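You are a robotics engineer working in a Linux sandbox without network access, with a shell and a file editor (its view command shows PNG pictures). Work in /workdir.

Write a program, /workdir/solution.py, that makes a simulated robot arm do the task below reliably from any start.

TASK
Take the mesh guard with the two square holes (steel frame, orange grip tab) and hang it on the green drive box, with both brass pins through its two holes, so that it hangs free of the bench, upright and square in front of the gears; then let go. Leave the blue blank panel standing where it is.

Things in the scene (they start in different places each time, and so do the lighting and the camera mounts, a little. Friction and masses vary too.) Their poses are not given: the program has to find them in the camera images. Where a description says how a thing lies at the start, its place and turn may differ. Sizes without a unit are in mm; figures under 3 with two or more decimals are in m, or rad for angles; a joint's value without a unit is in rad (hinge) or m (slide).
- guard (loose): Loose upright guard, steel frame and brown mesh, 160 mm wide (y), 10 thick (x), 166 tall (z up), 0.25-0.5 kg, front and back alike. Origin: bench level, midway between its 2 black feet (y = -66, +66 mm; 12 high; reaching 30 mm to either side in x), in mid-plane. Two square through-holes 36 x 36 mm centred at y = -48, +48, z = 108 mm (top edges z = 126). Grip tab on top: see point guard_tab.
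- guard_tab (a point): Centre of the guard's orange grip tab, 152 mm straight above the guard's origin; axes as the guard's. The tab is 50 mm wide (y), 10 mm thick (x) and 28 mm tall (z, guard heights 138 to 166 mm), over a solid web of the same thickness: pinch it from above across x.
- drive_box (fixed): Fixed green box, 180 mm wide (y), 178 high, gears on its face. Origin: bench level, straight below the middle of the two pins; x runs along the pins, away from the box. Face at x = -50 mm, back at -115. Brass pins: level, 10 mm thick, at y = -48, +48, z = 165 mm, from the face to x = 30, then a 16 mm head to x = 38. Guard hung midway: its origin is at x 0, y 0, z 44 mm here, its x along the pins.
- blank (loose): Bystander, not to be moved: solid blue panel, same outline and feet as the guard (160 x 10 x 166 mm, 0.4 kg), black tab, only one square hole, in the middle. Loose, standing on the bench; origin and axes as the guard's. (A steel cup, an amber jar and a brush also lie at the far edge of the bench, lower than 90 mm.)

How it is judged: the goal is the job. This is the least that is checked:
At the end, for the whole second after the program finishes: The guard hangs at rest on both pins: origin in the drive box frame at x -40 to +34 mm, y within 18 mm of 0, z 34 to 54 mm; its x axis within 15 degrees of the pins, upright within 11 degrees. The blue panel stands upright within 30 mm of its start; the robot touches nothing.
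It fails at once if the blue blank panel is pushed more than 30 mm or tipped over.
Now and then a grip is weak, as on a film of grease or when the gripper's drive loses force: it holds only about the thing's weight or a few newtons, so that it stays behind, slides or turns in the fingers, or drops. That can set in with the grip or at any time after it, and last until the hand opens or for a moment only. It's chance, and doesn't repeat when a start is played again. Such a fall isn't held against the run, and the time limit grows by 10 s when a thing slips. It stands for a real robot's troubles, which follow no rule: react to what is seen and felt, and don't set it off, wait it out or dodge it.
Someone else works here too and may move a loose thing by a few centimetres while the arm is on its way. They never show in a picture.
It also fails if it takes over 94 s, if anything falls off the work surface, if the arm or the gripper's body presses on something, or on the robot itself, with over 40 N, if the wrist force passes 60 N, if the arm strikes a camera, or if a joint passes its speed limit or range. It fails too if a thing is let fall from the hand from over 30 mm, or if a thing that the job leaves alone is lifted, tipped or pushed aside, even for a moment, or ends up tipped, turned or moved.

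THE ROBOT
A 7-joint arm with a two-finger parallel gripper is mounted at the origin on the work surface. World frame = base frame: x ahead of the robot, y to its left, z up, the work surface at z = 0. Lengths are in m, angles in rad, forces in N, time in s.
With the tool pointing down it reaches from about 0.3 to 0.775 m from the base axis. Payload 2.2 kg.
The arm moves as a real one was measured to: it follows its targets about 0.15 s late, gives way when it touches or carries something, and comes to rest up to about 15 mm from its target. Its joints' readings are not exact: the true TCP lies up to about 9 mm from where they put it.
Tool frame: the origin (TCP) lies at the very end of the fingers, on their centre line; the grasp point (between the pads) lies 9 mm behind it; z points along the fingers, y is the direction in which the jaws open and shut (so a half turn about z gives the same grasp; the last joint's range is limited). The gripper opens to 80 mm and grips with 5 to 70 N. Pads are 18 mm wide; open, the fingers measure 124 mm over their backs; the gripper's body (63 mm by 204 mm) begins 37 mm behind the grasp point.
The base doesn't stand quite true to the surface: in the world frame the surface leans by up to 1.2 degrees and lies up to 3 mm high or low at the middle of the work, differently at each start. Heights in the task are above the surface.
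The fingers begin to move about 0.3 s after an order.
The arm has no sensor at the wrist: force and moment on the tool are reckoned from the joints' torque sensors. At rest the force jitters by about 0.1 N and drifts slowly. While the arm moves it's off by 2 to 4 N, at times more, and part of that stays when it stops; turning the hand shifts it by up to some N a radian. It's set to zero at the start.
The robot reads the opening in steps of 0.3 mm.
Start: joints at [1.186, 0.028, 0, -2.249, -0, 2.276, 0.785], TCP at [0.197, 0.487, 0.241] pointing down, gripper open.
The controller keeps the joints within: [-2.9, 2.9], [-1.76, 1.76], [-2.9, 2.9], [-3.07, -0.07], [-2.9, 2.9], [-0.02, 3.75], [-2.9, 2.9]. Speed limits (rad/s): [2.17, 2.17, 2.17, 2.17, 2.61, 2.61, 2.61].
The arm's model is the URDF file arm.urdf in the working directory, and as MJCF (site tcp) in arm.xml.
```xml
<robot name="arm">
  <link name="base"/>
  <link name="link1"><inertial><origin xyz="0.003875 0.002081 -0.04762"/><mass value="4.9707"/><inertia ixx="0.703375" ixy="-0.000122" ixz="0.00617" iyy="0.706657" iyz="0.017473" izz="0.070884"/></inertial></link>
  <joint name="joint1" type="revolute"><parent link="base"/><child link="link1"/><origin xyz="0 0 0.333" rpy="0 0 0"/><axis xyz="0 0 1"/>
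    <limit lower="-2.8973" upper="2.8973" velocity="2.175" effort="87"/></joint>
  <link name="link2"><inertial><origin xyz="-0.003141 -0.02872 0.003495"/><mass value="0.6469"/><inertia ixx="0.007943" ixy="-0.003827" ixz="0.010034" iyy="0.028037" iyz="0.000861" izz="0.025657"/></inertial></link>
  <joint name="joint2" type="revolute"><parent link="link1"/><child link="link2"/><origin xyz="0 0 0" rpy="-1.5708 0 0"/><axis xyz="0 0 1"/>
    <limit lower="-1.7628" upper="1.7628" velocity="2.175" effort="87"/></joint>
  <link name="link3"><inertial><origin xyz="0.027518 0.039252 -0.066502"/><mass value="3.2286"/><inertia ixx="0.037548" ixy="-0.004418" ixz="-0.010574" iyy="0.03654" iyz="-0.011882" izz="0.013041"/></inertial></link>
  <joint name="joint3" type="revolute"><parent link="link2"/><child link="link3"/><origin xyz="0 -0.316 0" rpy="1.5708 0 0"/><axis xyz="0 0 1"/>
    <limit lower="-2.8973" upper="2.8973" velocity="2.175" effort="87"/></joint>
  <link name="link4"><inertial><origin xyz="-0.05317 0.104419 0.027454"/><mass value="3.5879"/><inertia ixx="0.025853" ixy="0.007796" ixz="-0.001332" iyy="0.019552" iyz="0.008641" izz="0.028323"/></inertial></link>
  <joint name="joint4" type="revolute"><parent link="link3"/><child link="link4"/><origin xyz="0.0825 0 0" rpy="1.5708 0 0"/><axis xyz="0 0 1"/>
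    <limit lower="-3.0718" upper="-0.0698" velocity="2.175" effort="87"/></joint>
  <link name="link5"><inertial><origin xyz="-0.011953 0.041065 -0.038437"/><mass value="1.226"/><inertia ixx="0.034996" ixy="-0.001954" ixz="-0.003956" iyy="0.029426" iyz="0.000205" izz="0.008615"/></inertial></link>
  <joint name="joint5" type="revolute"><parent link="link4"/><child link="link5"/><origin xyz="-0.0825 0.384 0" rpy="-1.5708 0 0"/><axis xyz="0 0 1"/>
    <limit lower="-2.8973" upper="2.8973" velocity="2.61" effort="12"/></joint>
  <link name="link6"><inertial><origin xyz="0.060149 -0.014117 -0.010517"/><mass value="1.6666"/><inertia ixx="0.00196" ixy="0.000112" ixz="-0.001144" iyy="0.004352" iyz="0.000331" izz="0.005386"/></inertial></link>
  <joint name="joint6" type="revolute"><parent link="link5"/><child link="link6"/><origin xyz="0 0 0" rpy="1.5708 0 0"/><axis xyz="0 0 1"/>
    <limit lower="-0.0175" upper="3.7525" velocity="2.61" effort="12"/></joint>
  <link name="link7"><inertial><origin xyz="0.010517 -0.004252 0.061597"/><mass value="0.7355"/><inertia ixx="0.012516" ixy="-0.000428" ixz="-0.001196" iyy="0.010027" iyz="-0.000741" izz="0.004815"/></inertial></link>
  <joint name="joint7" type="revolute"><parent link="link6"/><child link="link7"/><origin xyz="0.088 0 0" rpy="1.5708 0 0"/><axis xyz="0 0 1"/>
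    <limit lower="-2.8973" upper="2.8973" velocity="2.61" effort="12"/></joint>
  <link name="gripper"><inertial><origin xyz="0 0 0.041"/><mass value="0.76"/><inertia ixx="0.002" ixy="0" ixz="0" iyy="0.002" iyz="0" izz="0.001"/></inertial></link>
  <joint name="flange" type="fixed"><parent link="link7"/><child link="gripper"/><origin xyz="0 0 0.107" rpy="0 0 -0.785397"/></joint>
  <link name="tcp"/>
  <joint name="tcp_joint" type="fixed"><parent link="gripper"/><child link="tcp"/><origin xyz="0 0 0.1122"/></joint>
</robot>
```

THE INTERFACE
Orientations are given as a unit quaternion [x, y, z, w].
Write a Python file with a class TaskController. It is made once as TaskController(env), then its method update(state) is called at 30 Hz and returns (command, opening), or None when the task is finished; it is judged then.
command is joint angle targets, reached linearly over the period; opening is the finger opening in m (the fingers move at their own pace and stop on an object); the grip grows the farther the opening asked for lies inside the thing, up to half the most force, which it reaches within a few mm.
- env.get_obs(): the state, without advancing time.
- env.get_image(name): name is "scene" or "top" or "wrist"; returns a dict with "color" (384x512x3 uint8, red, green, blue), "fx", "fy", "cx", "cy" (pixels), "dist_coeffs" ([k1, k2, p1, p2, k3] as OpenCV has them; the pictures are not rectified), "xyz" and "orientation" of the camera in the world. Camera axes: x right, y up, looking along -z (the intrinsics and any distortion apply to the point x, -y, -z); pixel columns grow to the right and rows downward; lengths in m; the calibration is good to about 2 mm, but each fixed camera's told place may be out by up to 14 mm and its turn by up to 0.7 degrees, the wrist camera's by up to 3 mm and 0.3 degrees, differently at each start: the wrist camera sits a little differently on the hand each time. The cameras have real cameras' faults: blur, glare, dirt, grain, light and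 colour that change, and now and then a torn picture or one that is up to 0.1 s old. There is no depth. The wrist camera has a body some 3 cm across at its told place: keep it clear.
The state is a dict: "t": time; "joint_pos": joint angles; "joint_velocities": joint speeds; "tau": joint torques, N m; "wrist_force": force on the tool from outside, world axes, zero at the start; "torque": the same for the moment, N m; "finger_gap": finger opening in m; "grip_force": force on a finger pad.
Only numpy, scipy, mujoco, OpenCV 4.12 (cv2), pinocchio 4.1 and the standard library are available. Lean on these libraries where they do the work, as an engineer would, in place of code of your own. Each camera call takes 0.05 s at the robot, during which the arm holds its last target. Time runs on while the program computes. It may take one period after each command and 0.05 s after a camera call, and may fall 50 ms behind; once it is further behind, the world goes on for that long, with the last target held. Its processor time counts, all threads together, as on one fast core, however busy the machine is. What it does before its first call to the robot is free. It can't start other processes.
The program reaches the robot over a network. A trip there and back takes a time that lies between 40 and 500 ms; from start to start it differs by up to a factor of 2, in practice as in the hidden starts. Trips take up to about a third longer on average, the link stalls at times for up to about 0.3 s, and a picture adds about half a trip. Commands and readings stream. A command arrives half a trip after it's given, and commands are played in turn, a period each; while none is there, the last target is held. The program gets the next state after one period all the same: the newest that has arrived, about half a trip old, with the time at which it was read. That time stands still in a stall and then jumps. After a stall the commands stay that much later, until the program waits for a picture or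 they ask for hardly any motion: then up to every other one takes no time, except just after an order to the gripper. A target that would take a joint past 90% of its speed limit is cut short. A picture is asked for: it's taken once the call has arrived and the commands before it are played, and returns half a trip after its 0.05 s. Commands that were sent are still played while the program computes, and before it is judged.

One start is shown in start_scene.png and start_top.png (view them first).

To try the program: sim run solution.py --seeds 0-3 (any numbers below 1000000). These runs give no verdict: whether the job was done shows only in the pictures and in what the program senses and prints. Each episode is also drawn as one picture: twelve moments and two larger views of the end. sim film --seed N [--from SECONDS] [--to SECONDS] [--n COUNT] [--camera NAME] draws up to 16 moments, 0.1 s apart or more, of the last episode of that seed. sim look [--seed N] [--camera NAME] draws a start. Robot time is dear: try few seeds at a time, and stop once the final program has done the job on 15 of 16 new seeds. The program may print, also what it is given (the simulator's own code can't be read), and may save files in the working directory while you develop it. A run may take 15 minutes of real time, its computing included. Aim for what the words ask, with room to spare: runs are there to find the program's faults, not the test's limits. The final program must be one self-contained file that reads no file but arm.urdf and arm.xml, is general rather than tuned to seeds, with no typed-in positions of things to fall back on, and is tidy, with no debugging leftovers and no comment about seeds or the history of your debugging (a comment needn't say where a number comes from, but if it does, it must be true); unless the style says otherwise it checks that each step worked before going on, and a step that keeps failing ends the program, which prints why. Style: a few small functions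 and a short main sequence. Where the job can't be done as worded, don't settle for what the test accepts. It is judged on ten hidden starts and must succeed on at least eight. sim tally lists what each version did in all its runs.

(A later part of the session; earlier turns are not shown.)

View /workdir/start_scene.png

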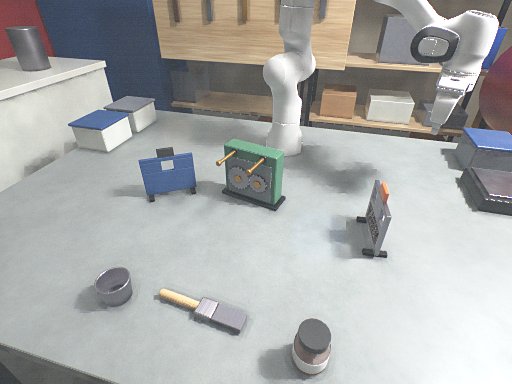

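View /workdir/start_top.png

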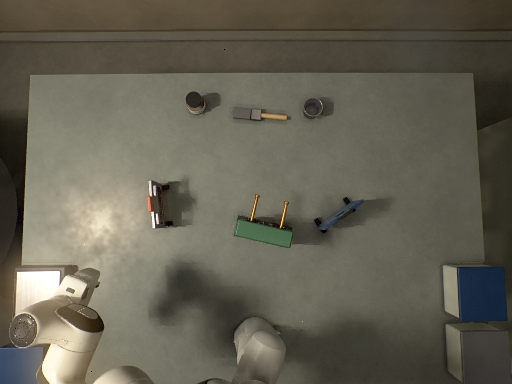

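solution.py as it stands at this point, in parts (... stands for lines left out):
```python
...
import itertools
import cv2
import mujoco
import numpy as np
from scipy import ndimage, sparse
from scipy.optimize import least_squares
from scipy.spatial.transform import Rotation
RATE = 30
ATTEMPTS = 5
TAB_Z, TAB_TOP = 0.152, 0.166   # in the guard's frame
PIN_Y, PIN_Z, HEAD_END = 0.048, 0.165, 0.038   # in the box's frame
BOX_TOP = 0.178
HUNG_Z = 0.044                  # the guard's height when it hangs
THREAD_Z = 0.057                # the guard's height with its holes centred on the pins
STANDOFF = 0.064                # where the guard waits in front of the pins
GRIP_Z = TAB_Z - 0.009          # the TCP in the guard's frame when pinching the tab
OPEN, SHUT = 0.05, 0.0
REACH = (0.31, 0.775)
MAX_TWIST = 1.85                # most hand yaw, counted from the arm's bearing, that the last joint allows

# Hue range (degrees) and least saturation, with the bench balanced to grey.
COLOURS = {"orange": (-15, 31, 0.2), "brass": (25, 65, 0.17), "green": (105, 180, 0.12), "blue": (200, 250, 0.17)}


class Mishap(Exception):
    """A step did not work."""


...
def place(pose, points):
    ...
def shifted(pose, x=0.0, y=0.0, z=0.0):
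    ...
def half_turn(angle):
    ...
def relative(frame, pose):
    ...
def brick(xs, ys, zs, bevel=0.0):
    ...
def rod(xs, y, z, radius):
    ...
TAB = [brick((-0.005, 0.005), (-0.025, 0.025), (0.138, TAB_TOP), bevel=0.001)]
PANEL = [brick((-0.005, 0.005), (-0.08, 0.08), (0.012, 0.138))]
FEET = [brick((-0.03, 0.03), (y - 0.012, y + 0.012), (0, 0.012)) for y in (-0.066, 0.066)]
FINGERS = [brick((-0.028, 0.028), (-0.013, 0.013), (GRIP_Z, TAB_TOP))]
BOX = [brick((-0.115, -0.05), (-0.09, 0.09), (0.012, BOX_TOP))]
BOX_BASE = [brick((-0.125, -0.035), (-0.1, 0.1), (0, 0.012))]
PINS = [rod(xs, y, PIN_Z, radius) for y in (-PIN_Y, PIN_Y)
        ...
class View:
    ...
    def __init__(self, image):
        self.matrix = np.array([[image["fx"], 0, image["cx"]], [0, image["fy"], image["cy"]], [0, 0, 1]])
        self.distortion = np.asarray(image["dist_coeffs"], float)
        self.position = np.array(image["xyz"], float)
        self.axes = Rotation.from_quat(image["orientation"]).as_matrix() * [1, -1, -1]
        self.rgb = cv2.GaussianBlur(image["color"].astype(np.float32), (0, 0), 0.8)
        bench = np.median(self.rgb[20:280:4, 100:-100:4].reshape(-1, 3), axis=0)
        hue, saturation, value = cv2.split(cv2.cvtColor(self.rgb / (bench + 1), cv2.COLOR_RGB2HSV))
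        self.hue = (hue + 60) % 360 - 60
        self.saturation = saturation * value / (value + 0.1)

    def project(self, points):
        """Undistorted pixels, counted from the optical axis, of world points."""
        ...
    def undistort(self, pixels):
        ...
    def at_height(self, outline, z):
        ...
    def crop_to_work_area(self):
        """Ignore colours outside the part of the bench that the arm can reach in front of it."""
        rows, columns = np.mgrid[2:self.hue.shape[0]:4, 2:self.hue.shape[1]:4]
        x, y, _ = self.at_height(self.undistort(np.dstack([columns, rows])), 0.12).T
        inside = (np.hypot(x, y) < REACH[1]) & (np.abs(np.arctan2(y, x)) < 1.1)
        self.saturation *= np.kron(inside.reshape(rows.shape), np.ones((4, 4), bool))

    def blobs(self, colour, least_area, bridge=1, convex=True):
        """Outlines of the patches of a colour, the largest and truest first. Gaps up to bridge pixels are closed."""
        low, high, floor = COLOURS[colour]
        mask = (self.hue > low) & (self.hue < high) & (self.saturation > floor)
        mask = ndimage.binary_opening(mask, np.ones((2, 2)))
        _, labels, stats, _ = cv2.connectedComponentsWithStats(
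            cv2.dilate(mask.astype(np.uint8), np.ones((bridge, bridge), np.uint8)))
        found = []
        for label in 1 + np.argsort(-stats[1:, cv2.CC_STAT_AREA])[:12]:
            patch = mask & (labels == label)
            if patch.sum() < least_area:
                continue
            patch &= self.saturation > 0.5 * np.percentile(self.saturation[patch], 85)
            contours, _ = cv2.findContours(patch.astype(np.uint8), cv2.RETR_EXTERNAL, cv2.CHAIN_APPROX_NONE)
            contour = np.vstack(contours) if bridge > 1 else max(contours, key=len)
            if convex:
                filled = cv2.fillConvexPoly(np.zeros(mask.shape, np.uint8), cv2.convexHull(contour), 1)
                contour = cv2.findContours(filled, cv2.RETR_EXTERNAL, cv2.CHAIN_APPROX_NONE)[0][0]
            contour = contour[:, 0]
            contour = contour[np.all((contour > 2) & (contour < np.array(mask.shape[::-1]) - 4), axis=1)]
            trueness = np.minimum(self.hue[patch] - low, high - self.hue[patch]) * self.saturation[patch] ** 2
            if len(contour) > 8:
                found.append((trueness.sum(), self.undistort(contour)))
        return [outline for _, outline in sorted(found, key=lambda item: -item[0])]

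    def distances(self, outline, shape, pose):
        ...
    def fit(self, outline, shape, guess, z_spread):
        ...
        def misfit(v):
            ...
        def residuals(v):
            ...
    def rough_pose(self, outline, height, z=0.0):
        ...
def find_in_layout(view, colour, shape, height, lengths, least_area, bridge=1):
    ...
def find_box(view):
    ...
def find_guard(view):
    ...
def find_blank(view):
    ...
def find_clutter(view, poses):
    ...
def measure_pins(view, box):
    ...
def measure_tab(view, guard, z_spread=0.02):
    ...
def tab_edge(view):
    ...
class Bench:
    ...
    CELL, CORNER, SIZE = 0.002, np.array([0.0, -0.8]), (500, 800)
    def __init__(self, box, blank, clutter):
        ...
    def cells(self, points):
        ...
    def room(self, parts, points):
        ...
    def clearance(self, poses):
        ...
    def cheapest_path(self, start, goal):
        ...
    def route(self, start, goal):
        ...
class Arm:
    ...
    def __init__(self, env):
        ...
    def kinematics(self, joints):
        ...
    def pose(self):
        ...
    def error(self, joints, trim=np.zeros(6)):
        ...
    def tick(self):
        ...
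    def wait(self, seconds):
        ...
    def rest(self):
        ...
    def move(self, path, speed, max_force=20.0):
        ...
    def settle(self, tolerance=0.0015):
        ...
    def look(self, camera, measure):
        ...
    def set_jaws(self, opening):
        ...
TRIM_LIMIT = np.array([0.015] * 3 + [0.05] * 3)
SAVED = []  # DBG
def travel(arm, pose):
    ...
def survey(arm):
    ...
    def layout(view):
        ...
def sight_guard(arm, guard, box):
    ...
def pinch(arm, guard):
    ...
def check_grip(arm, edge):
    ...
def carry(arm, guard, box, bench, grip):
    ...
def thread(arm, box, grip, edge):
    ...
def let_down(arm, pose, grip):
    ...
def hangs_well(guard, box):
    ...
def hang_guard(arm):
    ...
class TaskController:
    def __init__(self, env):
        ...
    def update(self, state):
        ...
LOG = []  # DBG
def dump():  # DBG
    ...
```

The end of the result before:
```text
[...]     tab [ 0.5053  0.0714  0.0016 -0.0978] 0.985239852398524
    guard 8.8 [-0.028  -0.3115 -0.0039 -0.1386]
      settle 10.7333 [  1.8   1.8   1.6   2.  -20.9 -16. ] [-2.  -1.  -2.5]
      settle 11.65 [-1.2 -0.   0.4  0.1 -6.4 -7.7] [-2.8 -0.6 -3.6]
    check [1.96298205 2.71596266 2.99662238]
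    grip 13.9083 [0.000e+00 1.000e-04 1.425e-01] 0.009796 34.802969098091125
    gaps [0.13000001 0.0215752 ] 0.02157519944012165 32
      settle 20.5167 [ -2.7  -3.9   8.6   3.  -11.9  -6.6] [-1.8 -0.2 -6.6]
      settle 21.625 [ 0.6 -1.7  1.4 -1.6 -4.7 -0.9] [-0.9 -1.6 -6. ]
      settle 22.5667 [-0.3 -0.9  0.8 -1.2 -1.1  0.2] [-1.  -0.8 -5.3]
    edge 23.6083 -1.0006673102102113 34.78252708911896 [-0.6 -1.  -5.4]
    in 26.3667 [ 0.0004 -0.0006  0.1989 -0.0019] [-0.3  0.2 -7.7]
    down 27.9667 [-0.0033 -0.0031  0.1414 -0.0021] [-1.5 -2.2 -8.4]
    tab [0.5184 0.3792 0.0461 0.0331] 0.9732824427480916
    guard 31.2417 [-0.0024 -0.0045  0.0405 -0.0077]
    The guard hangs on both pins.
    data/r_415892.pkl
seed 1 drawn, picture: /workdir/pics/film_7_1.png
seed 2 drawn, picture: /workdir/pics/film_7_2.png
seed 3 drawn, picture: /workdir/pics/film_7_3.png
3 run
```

```bash
cd /workdir; cat > show.py <<'E'
import pickle,sys,cv2,numpy as np
import solution as S
o=[]
for n in sys.argv[1:]:
    n,*sel=n.split(':')
    log,sv=pickle.load(open(f'data/r_{n}.pkl','rb'))
    for k,(cam,im,st,tg) in enumerate(sv):
        if sel and str(k) not in sel[0].split(','): continue
        c=im['color'][...,::-1].copy(); v=S.View(im)
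        for col,bgr in (('orange',(255,0,0)),('brass',(0,0,255))):
            for ol in v.blobs(col,250,convex=col=='orange')[:3]:
                p=cv2.projectPoints(np.c_[ol/v.matrix[0,0],np.ones(len(ol))],np.zeros(3),np.zeros(3),v.matrix,v.distortion)[0][:,0].round().astype(int)
                c[p[:,1].clip(0,383),p[:,0].clip(0,511)]=bgr
        cv2.putText(c,f"{n} {k} {st['t']:.1f}",(5,15),0,.5,(0,255,255)); o.append(c)
while len(o)%4:o.append(o[0]*0)
cv2.imwrite('m.png',np.vstack([np.hstack(o[i:i+4]) for i in range(0,len(o),4)]))
E
python3 show.py 431735:1,2 424670:2,3,4,5,6,7,8,9 415892:2,3,4,5,6,7
```

View /workdir/m.png

View /workdir/pics/film_7_2.png

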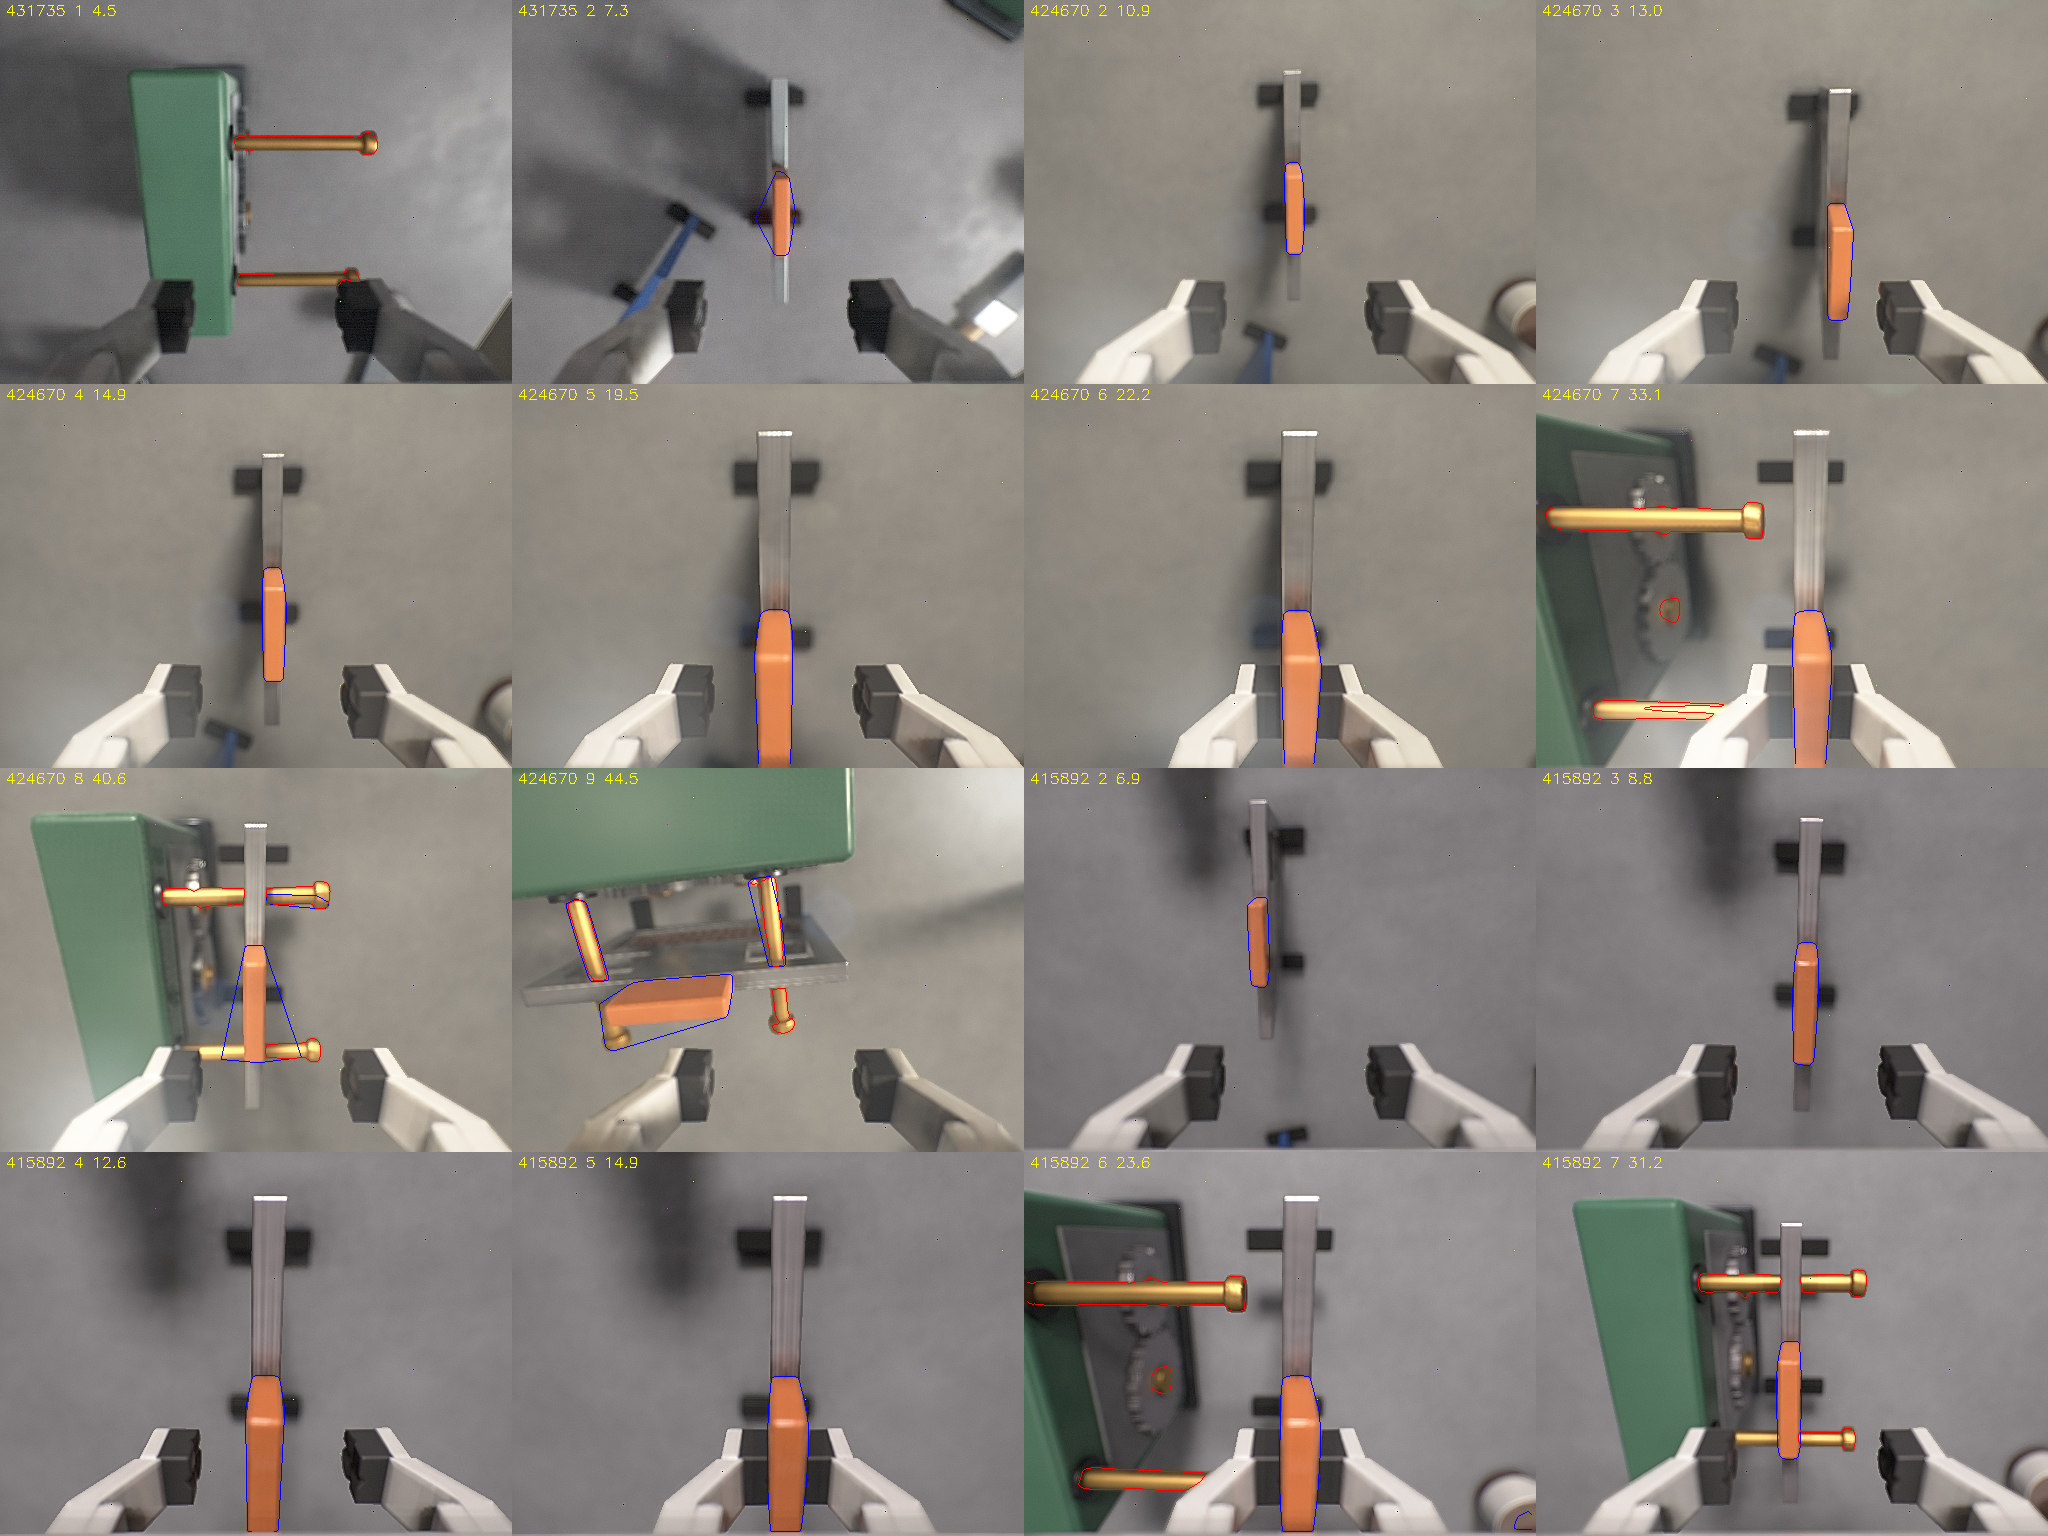

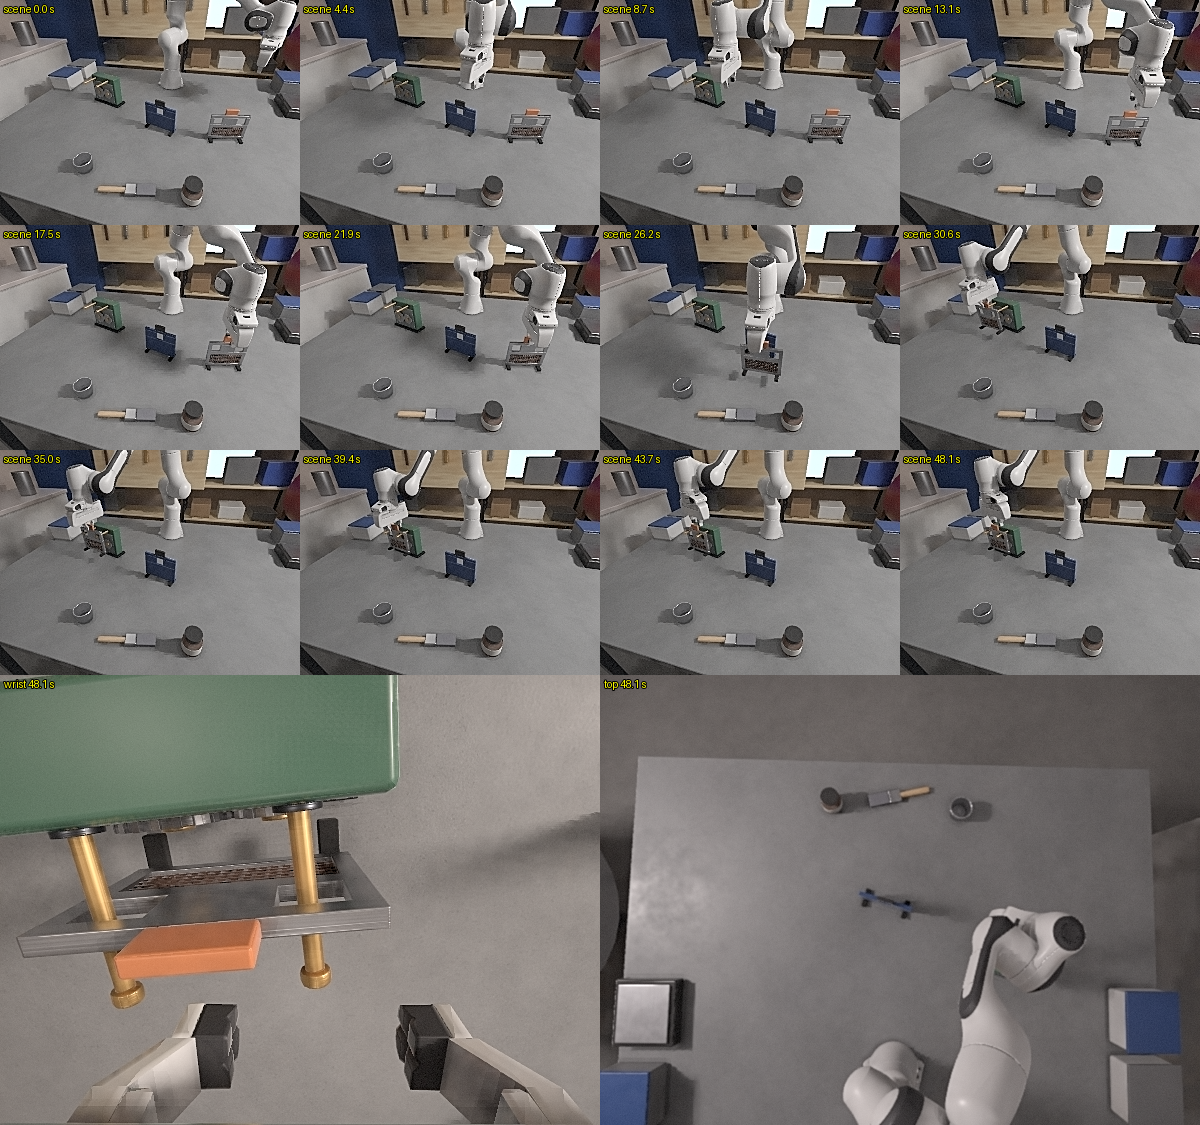

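```bash
cd /workdir; python3 - <<'E'
s=open('solution.py').read()
def rep(a,b):
    global s
    assert a in s,a
    s=s.replace(a,b)
rep('''# Hue range (degrees) and least saturation, with the bench balanced to grey.
COLOURS = {"orange": (-15, 31, 0.2),''','''# Hue range (degrees) and least strength of each colour, with the bench balanced to grey.
COLOURS = {"orange": (-15, 35, 0.12),''')
rep('''        hue, saturation, value = cv2.split(cv2.cvtColor(self.rgb / (bench + 1), cv2.COLOR_RGB2HSV))
''','''        balanced = self.rgb / (bench + 1)
        hue, saturation, value = cv2.split(cv2.cvtColor(balanced, cv2.COLOR_RGB2HSV))
''')
rep('''        self.saturation = saturation * value / (value + 0.1)
''','''        self.saturation = saturation * value / (value + 0.1)
        self.redness = balanced @ np.float32([1, -1.6, 0.6])   # high for orange, about zero for grey and brass
        self.area = np.ones(hue.shape, bool)
''')
rep("self.saturation *= np.kron","self.area = np.kron")
rep('''        mask = (self.hue > low) & (self.hue < high) & (self.saturation > floor)
''','''        strength = self.redness if colour == "orange" else self.saturation
        mask = self.area & (self.hue > low) & (self.hue < high) & (strength > floor)
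''')
rep("patch &= self.saturation > 0.5 * np.percentile(self.saturation[patch], 85)","patch &= strength > 0.5 * np.percentile(strength[patch], 80)")
rep('''            trueness = np.minimum(self.hue[patch] - low, high - self.hue[patch]) * self.saturation[patch] ** 2
''','')
rep("trueness.sum()","np.sum(strength[patch] ** 3)")
rep("largest and truest","largest and strongest")
open('solution.py','w').write(s)
E
cat > off2.py <<'E'
import pickle,sys
from solution import *
np.set_printoptions(precision=4,suppress=True,linewidth=200)
for n in sys.argv[1:]:
    log,sv=pickle.load(open(f'data/r_{n}.pkl','rb')); print(n)
    v=View(sv[0][1]); v.crop_to_work_area(); b=find_box(v); b=measure_pins(View(sv[1][1]),b)
    for k,(c,im,st,tg) in enumerate(sv[2:],2):
        v=View(im); ol=v.blobs('orange',250)
        if not ol: continue
        g=v.rough_pose(ol[0],.161,0.04 if np.linalg.norm(tg[:2]-b[:2])<.08 else 0)[0]; p,m=v.fit(ol[0],TAB,g,.02)
        print(k,'tcpz',tg[2].round(3),p,relative(b,p),round(m,2),'bleed',np.median(v.distances(ol[0],TAB,p)).round(2),'red',np.percentile(v.redness,99.7).round(2))
E
python3 off2.py 431735 424670 415892; python3 off.py | grep -v gaps | grep -v '^   t' | cut -c1-90;  python3 show.py 431735:1,2 424670:2,3,4,5,6,7,8,9 415892:3,7
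```

View /workdir/m.png

```text
431735
pins [0.6132 0.2812 0.0043 0.3002] 0.9645390070921985
2 tcpz 0.248 [ 0.5369 -0.0862 -0.0288  0.785 ] [-0.1816 -0.3284 -0.0331  0.4848] 1.0 bleed 1.52 red 0.43
3 tcpz 0.248 [ 0.5377 -0.0868 -0.031   0.7808] [-0.1809 -0.3292 -0.0353  0.4806] 1.0 bleed 1.73 red 0.42
4 tcpz 0.248 [ 0.5375 -0.0866 -0.0304  0.7817] [-0.1811 -0.329  -0.0348  0.4815] 1.0 bleed 1.8 red 0.43
424670
pins [ 0.3901 -0.374  -0.002  -0.2987] 0.9698996655518395
2 tcpz 0.248 [0.5138 0.3333 0.01   0.196 ] [-0.0899  0.7124  0.012   0.4946] 1.0 bleed -0.79 red 0.38
3 tcpz 0.204 [0.529  0.3267 0.0125 0.1986] [-0.0734  0.7105  0.0145  0.4973] 0.97 bleed -2.78 red 0.38
4 tcpz 0.208 [0.5298 0.3243 0.0086 0.1941] [-0.0719  0.7085  0.0107  0.4928] 1.0 bleed -1.15 red 0.38
5 tcpz 0.15 [0.5293 0.3218 0.0025 0.1963] [-0.0716  0.706   0.0045  0.495 ] 0.99 bleed 0.28 red 0.4
6 tcpz 0.15 [0.5314 0.3285 0.0142 0.1958] [-0.0717  0.713   0.0162  0.4945] 0.99 bleed -2.25 red 0.4
7 tcpz 0.197 [ 0.4436 -0.392   0.0514 -0.2893] [ 0.0564 -0.0014  0.0534  0.0093] 1.0 bleed 0.21 red 0.38
8 tcpz 0.238 [ 0.3897 -0.3711  0.0408 -0.3287] [-0.0012  0.0027  0.0428 -0.0301] 1.0 bleed -0.4 red 0.4
9 tcpz 0.231 [ 0.3902 -0.3673  0.0425 -0.3209] [-0.0018  0.0065  0.0445 -0.0223] 1.0 bleed -0.92 red 0.48
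10 tcpz 0.231 [ 0.3903 -0.3673  0.0424 -0.321 ] [-0.0018  0.0065  0.0444 -0.0223] 1.0 bleed -0.91 red 0.48
11 tcpz 0.231 [ 0.3903 -0.3674  0.0423 -0.321 ] [-0.0018  0.0064  0.0443 -0.0224] 1.0 bleed -0.88 red 0.48
415892
pins [0.5206 0.3838 0.0055 0.0411] 0.9216300940438872
2 tcpz 0.248 [ 0.5055  0.0703  0.0024 -0.1092] [-0.028  -0.3125 -0.0031 -0.1503] 1.0 bleed -1.08 red 0.4
3 tcpz 0.195 [ 0.5053  0.0723  0.003  -0.1034] [-0.028  -0.3106 -0.0025 -0.1445] 1.0 bleed -0.79 red 0.41
4 tcpz 0.145 [ 0.5048  0.0696 -0.0042 -0.1024] [-0.0287 -0.3132 -0.0097 -0.1435] 0.98 bleed 0.29 red 0.46
5 tcpz 0.145 [ 0.5085  0.0731  0.0035 -0.0997] [-0.0249 -0.3099 -0.0019 -0.1408] 1.0 bleed -1.06 red 0.46
6 tcpz 0.205 [0.579  0.3781 0.0445 0.0401] [ 0.0581 -0.0081  0.039  -0.001 ] 1.0 bleed 2.87 red 0.42
7 tcpz 0.246 [0.5184 0.3814 0.0497 0.0357] [-0.0023 -0.0022  0.0442 -0.0054] 1.0 bleed -1.06 red 0.41
[ 0.5115  0.3792 -0.      0.0791] [ 0.5135  0.0459 -0.     -0.0801] [ 0.1518 -0.7683  0.  
pins [0.5218 0.3824 0.0054 0.0369] 0.924
pins [0.5203 0.3833 0.0042 0.0391] 0.8939393939393939
pins [0.5194 0.384  0.004  0.0375] 0.8714285714285714
pins [0.5215 0.3833 0.0055 0.0397] 0.9226006191950464
tab [ 0.5057  0.067  -0.0062 -0.111 ] 1.0
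tab [ 0.5055  0.07    0.0001 -0.1046] 1.0
tab [ 0.5052  0.0713  0.001  -0.104 ] 0.9961977186311787
tab [ 0.5066  0.0696  0.0052 -0.1093] 1.0
[ 0.3996 -0.3618  0.     -0.2839] [ 0.5184  0.3474 -0.      0.214 ] [ 0.1531 -0.7722 -0.  
pins [ 0.3901 -0.3742 -0.0005 -0.3045] 0.9523809523809523
the wrist camera does not show both pins
the wrist camera does not show both pins
pins [ 0.3908 -0.374  -0.0019 -0.3037] 0.9879032258064516
the wrist camera does not show the guard standing or hanging
the wrist camera does not show the guard standing or hanging
the wrist camera does not show the guard standing or hanging
the wrist camera does not show the guard standing or hanging
1 [0.6109 0.2904 0.     0.3592] [-0.2687 -0.475  -0.     -0.1719] 1 0.05 0.1
2 [ 0.4    -0.3619  0.     -0.2932] [-0.0012  0.41   -0.      0.018 ] 1 0.05 0.11
3 [ 0.5438  0.3618 -0.      0.072 ] [-0.0761 -0.7016  0.      0.1108] 1 0.05 0.09
4 [ 0.5624 -0.1958  0.     -0.2925] [-0.0386  0.2256 -0.      0.2722] 1 0.06 0.1
5 [ 0.5441 -0.1071  0.     -0.116 ] [-0.111   0.3511 -0.     -0.3528] 1 0.05 0.07
6 [ 0.499   0.0862  0.     -0.0757] [ 0.0624  0.1798 -0.      0.6493] 1 0.05 0.1
7 [ 0.5404 -0.0239  0.     -0.2215] [ 0.0171 -0.2933 -0.     -0.3773] 1 0.05 0.12
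8 [ 0.4841 -0.2415  0.      0.1782] [ 0.1817  0.4717 -0.     -0.2516] 1 0.05 0.08
9 [0.4467 0.0183 0.     0.2319] [ 0.0385 -0.3669 -0.     -0.4859] 1 0.06 0.1
10 [ 0.5711 -0.0648  0.     -0.2513] [ 0.0314 -0.2123 -0.      0.2522] 1 0.05 0.1
11 [ 0.3999 -0.3157  0.     -0.3233] [-0.1411  0.5154 -0.      0.6294] 1 0.07 0.11
12 [ 0.4721  0.0832  0.     -0.2245] [ 0.1327 -0.3144 -0.      0.3928] 1 0.05 0.08
13 [ 0.562   0.0195  0.     -0.1675] [ 0.0654 -0.2789 -0.      0.5753] 1 0.05 0.09
14 [0.6483 0.3558 0.     0.2281] [-0.23   -0.6359 -0.     -0.9604] 3 0.05 0.1
15 [ 0.6054 -0.3576  0.     -0.3175] [-0.2755  0.5895 -0.      0.5574] 3 0.05 0.12
16 [ 0.4939 -0.1119  0.     -0.0634] [ 0.0449 -0.2339 -0.      0.5548] 1 0.05 0.1
17 [ 0.6255 -0.3627  0.     -0.0891] [-0.1674  0.5831 -0.      0.4063] 3 0.05 0.1
18 [ 0.5319 -0.3289  0.     -0.3029] [-0.1673  0.5973 -0.      0.4132] 1 0.05 0.1
19 [ 0.5243  0.3115  0.     -0.2877] [ 0.1615 -0.5628 -0.      0.4281] 1 0.05 0.08
20 [ 0.4258 -0.3104  0.      0.0249] [ 0.1161  0.6026 -0.     -0.1317] 1 0.05 0.1
21 [ 0.6095 -0.058   0.     -0.2589] [-0.1974  0.347  -0.      0.4475] 1 0.06 0.1
22 [0.5023 0.0057 0.     0.1245] [ 0.0105  0.2984 -0.     -0.375 ] 1 0.05 0.1
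23 [ 0.639  -0.2574  0.     -0.2757] [-0.1587  0.2322 -0.      0.096 ] 3 0.05 0.13
24 [ 0.4827 -0.2152  0.     -0.019 ] [ 0.0636  0.1747 -0.     -0.3182] 1 0.05 0.1
25 [ 0.491  -0.0872  0.     -0.036 ] [ 0.0481 -0.1902 -0.      0.325 ] 1 0.05 0.1
26 [ 0.539   0.2484 -0.      0.1451] [-0.0902 -0.5698  0.     -0.3035] 1 0.05 0.1
27 [ 0.4282 -0.2253  0.     -0.136 ] [ 0.0321  0.2221 -0.     -0.3816] 1 0.06 0.11
28 [ 0.5674  0.3692  0.     -0.3265] [ 0.1628 -0.6734 -0.      0.6427] 1 0.05 0.1
```

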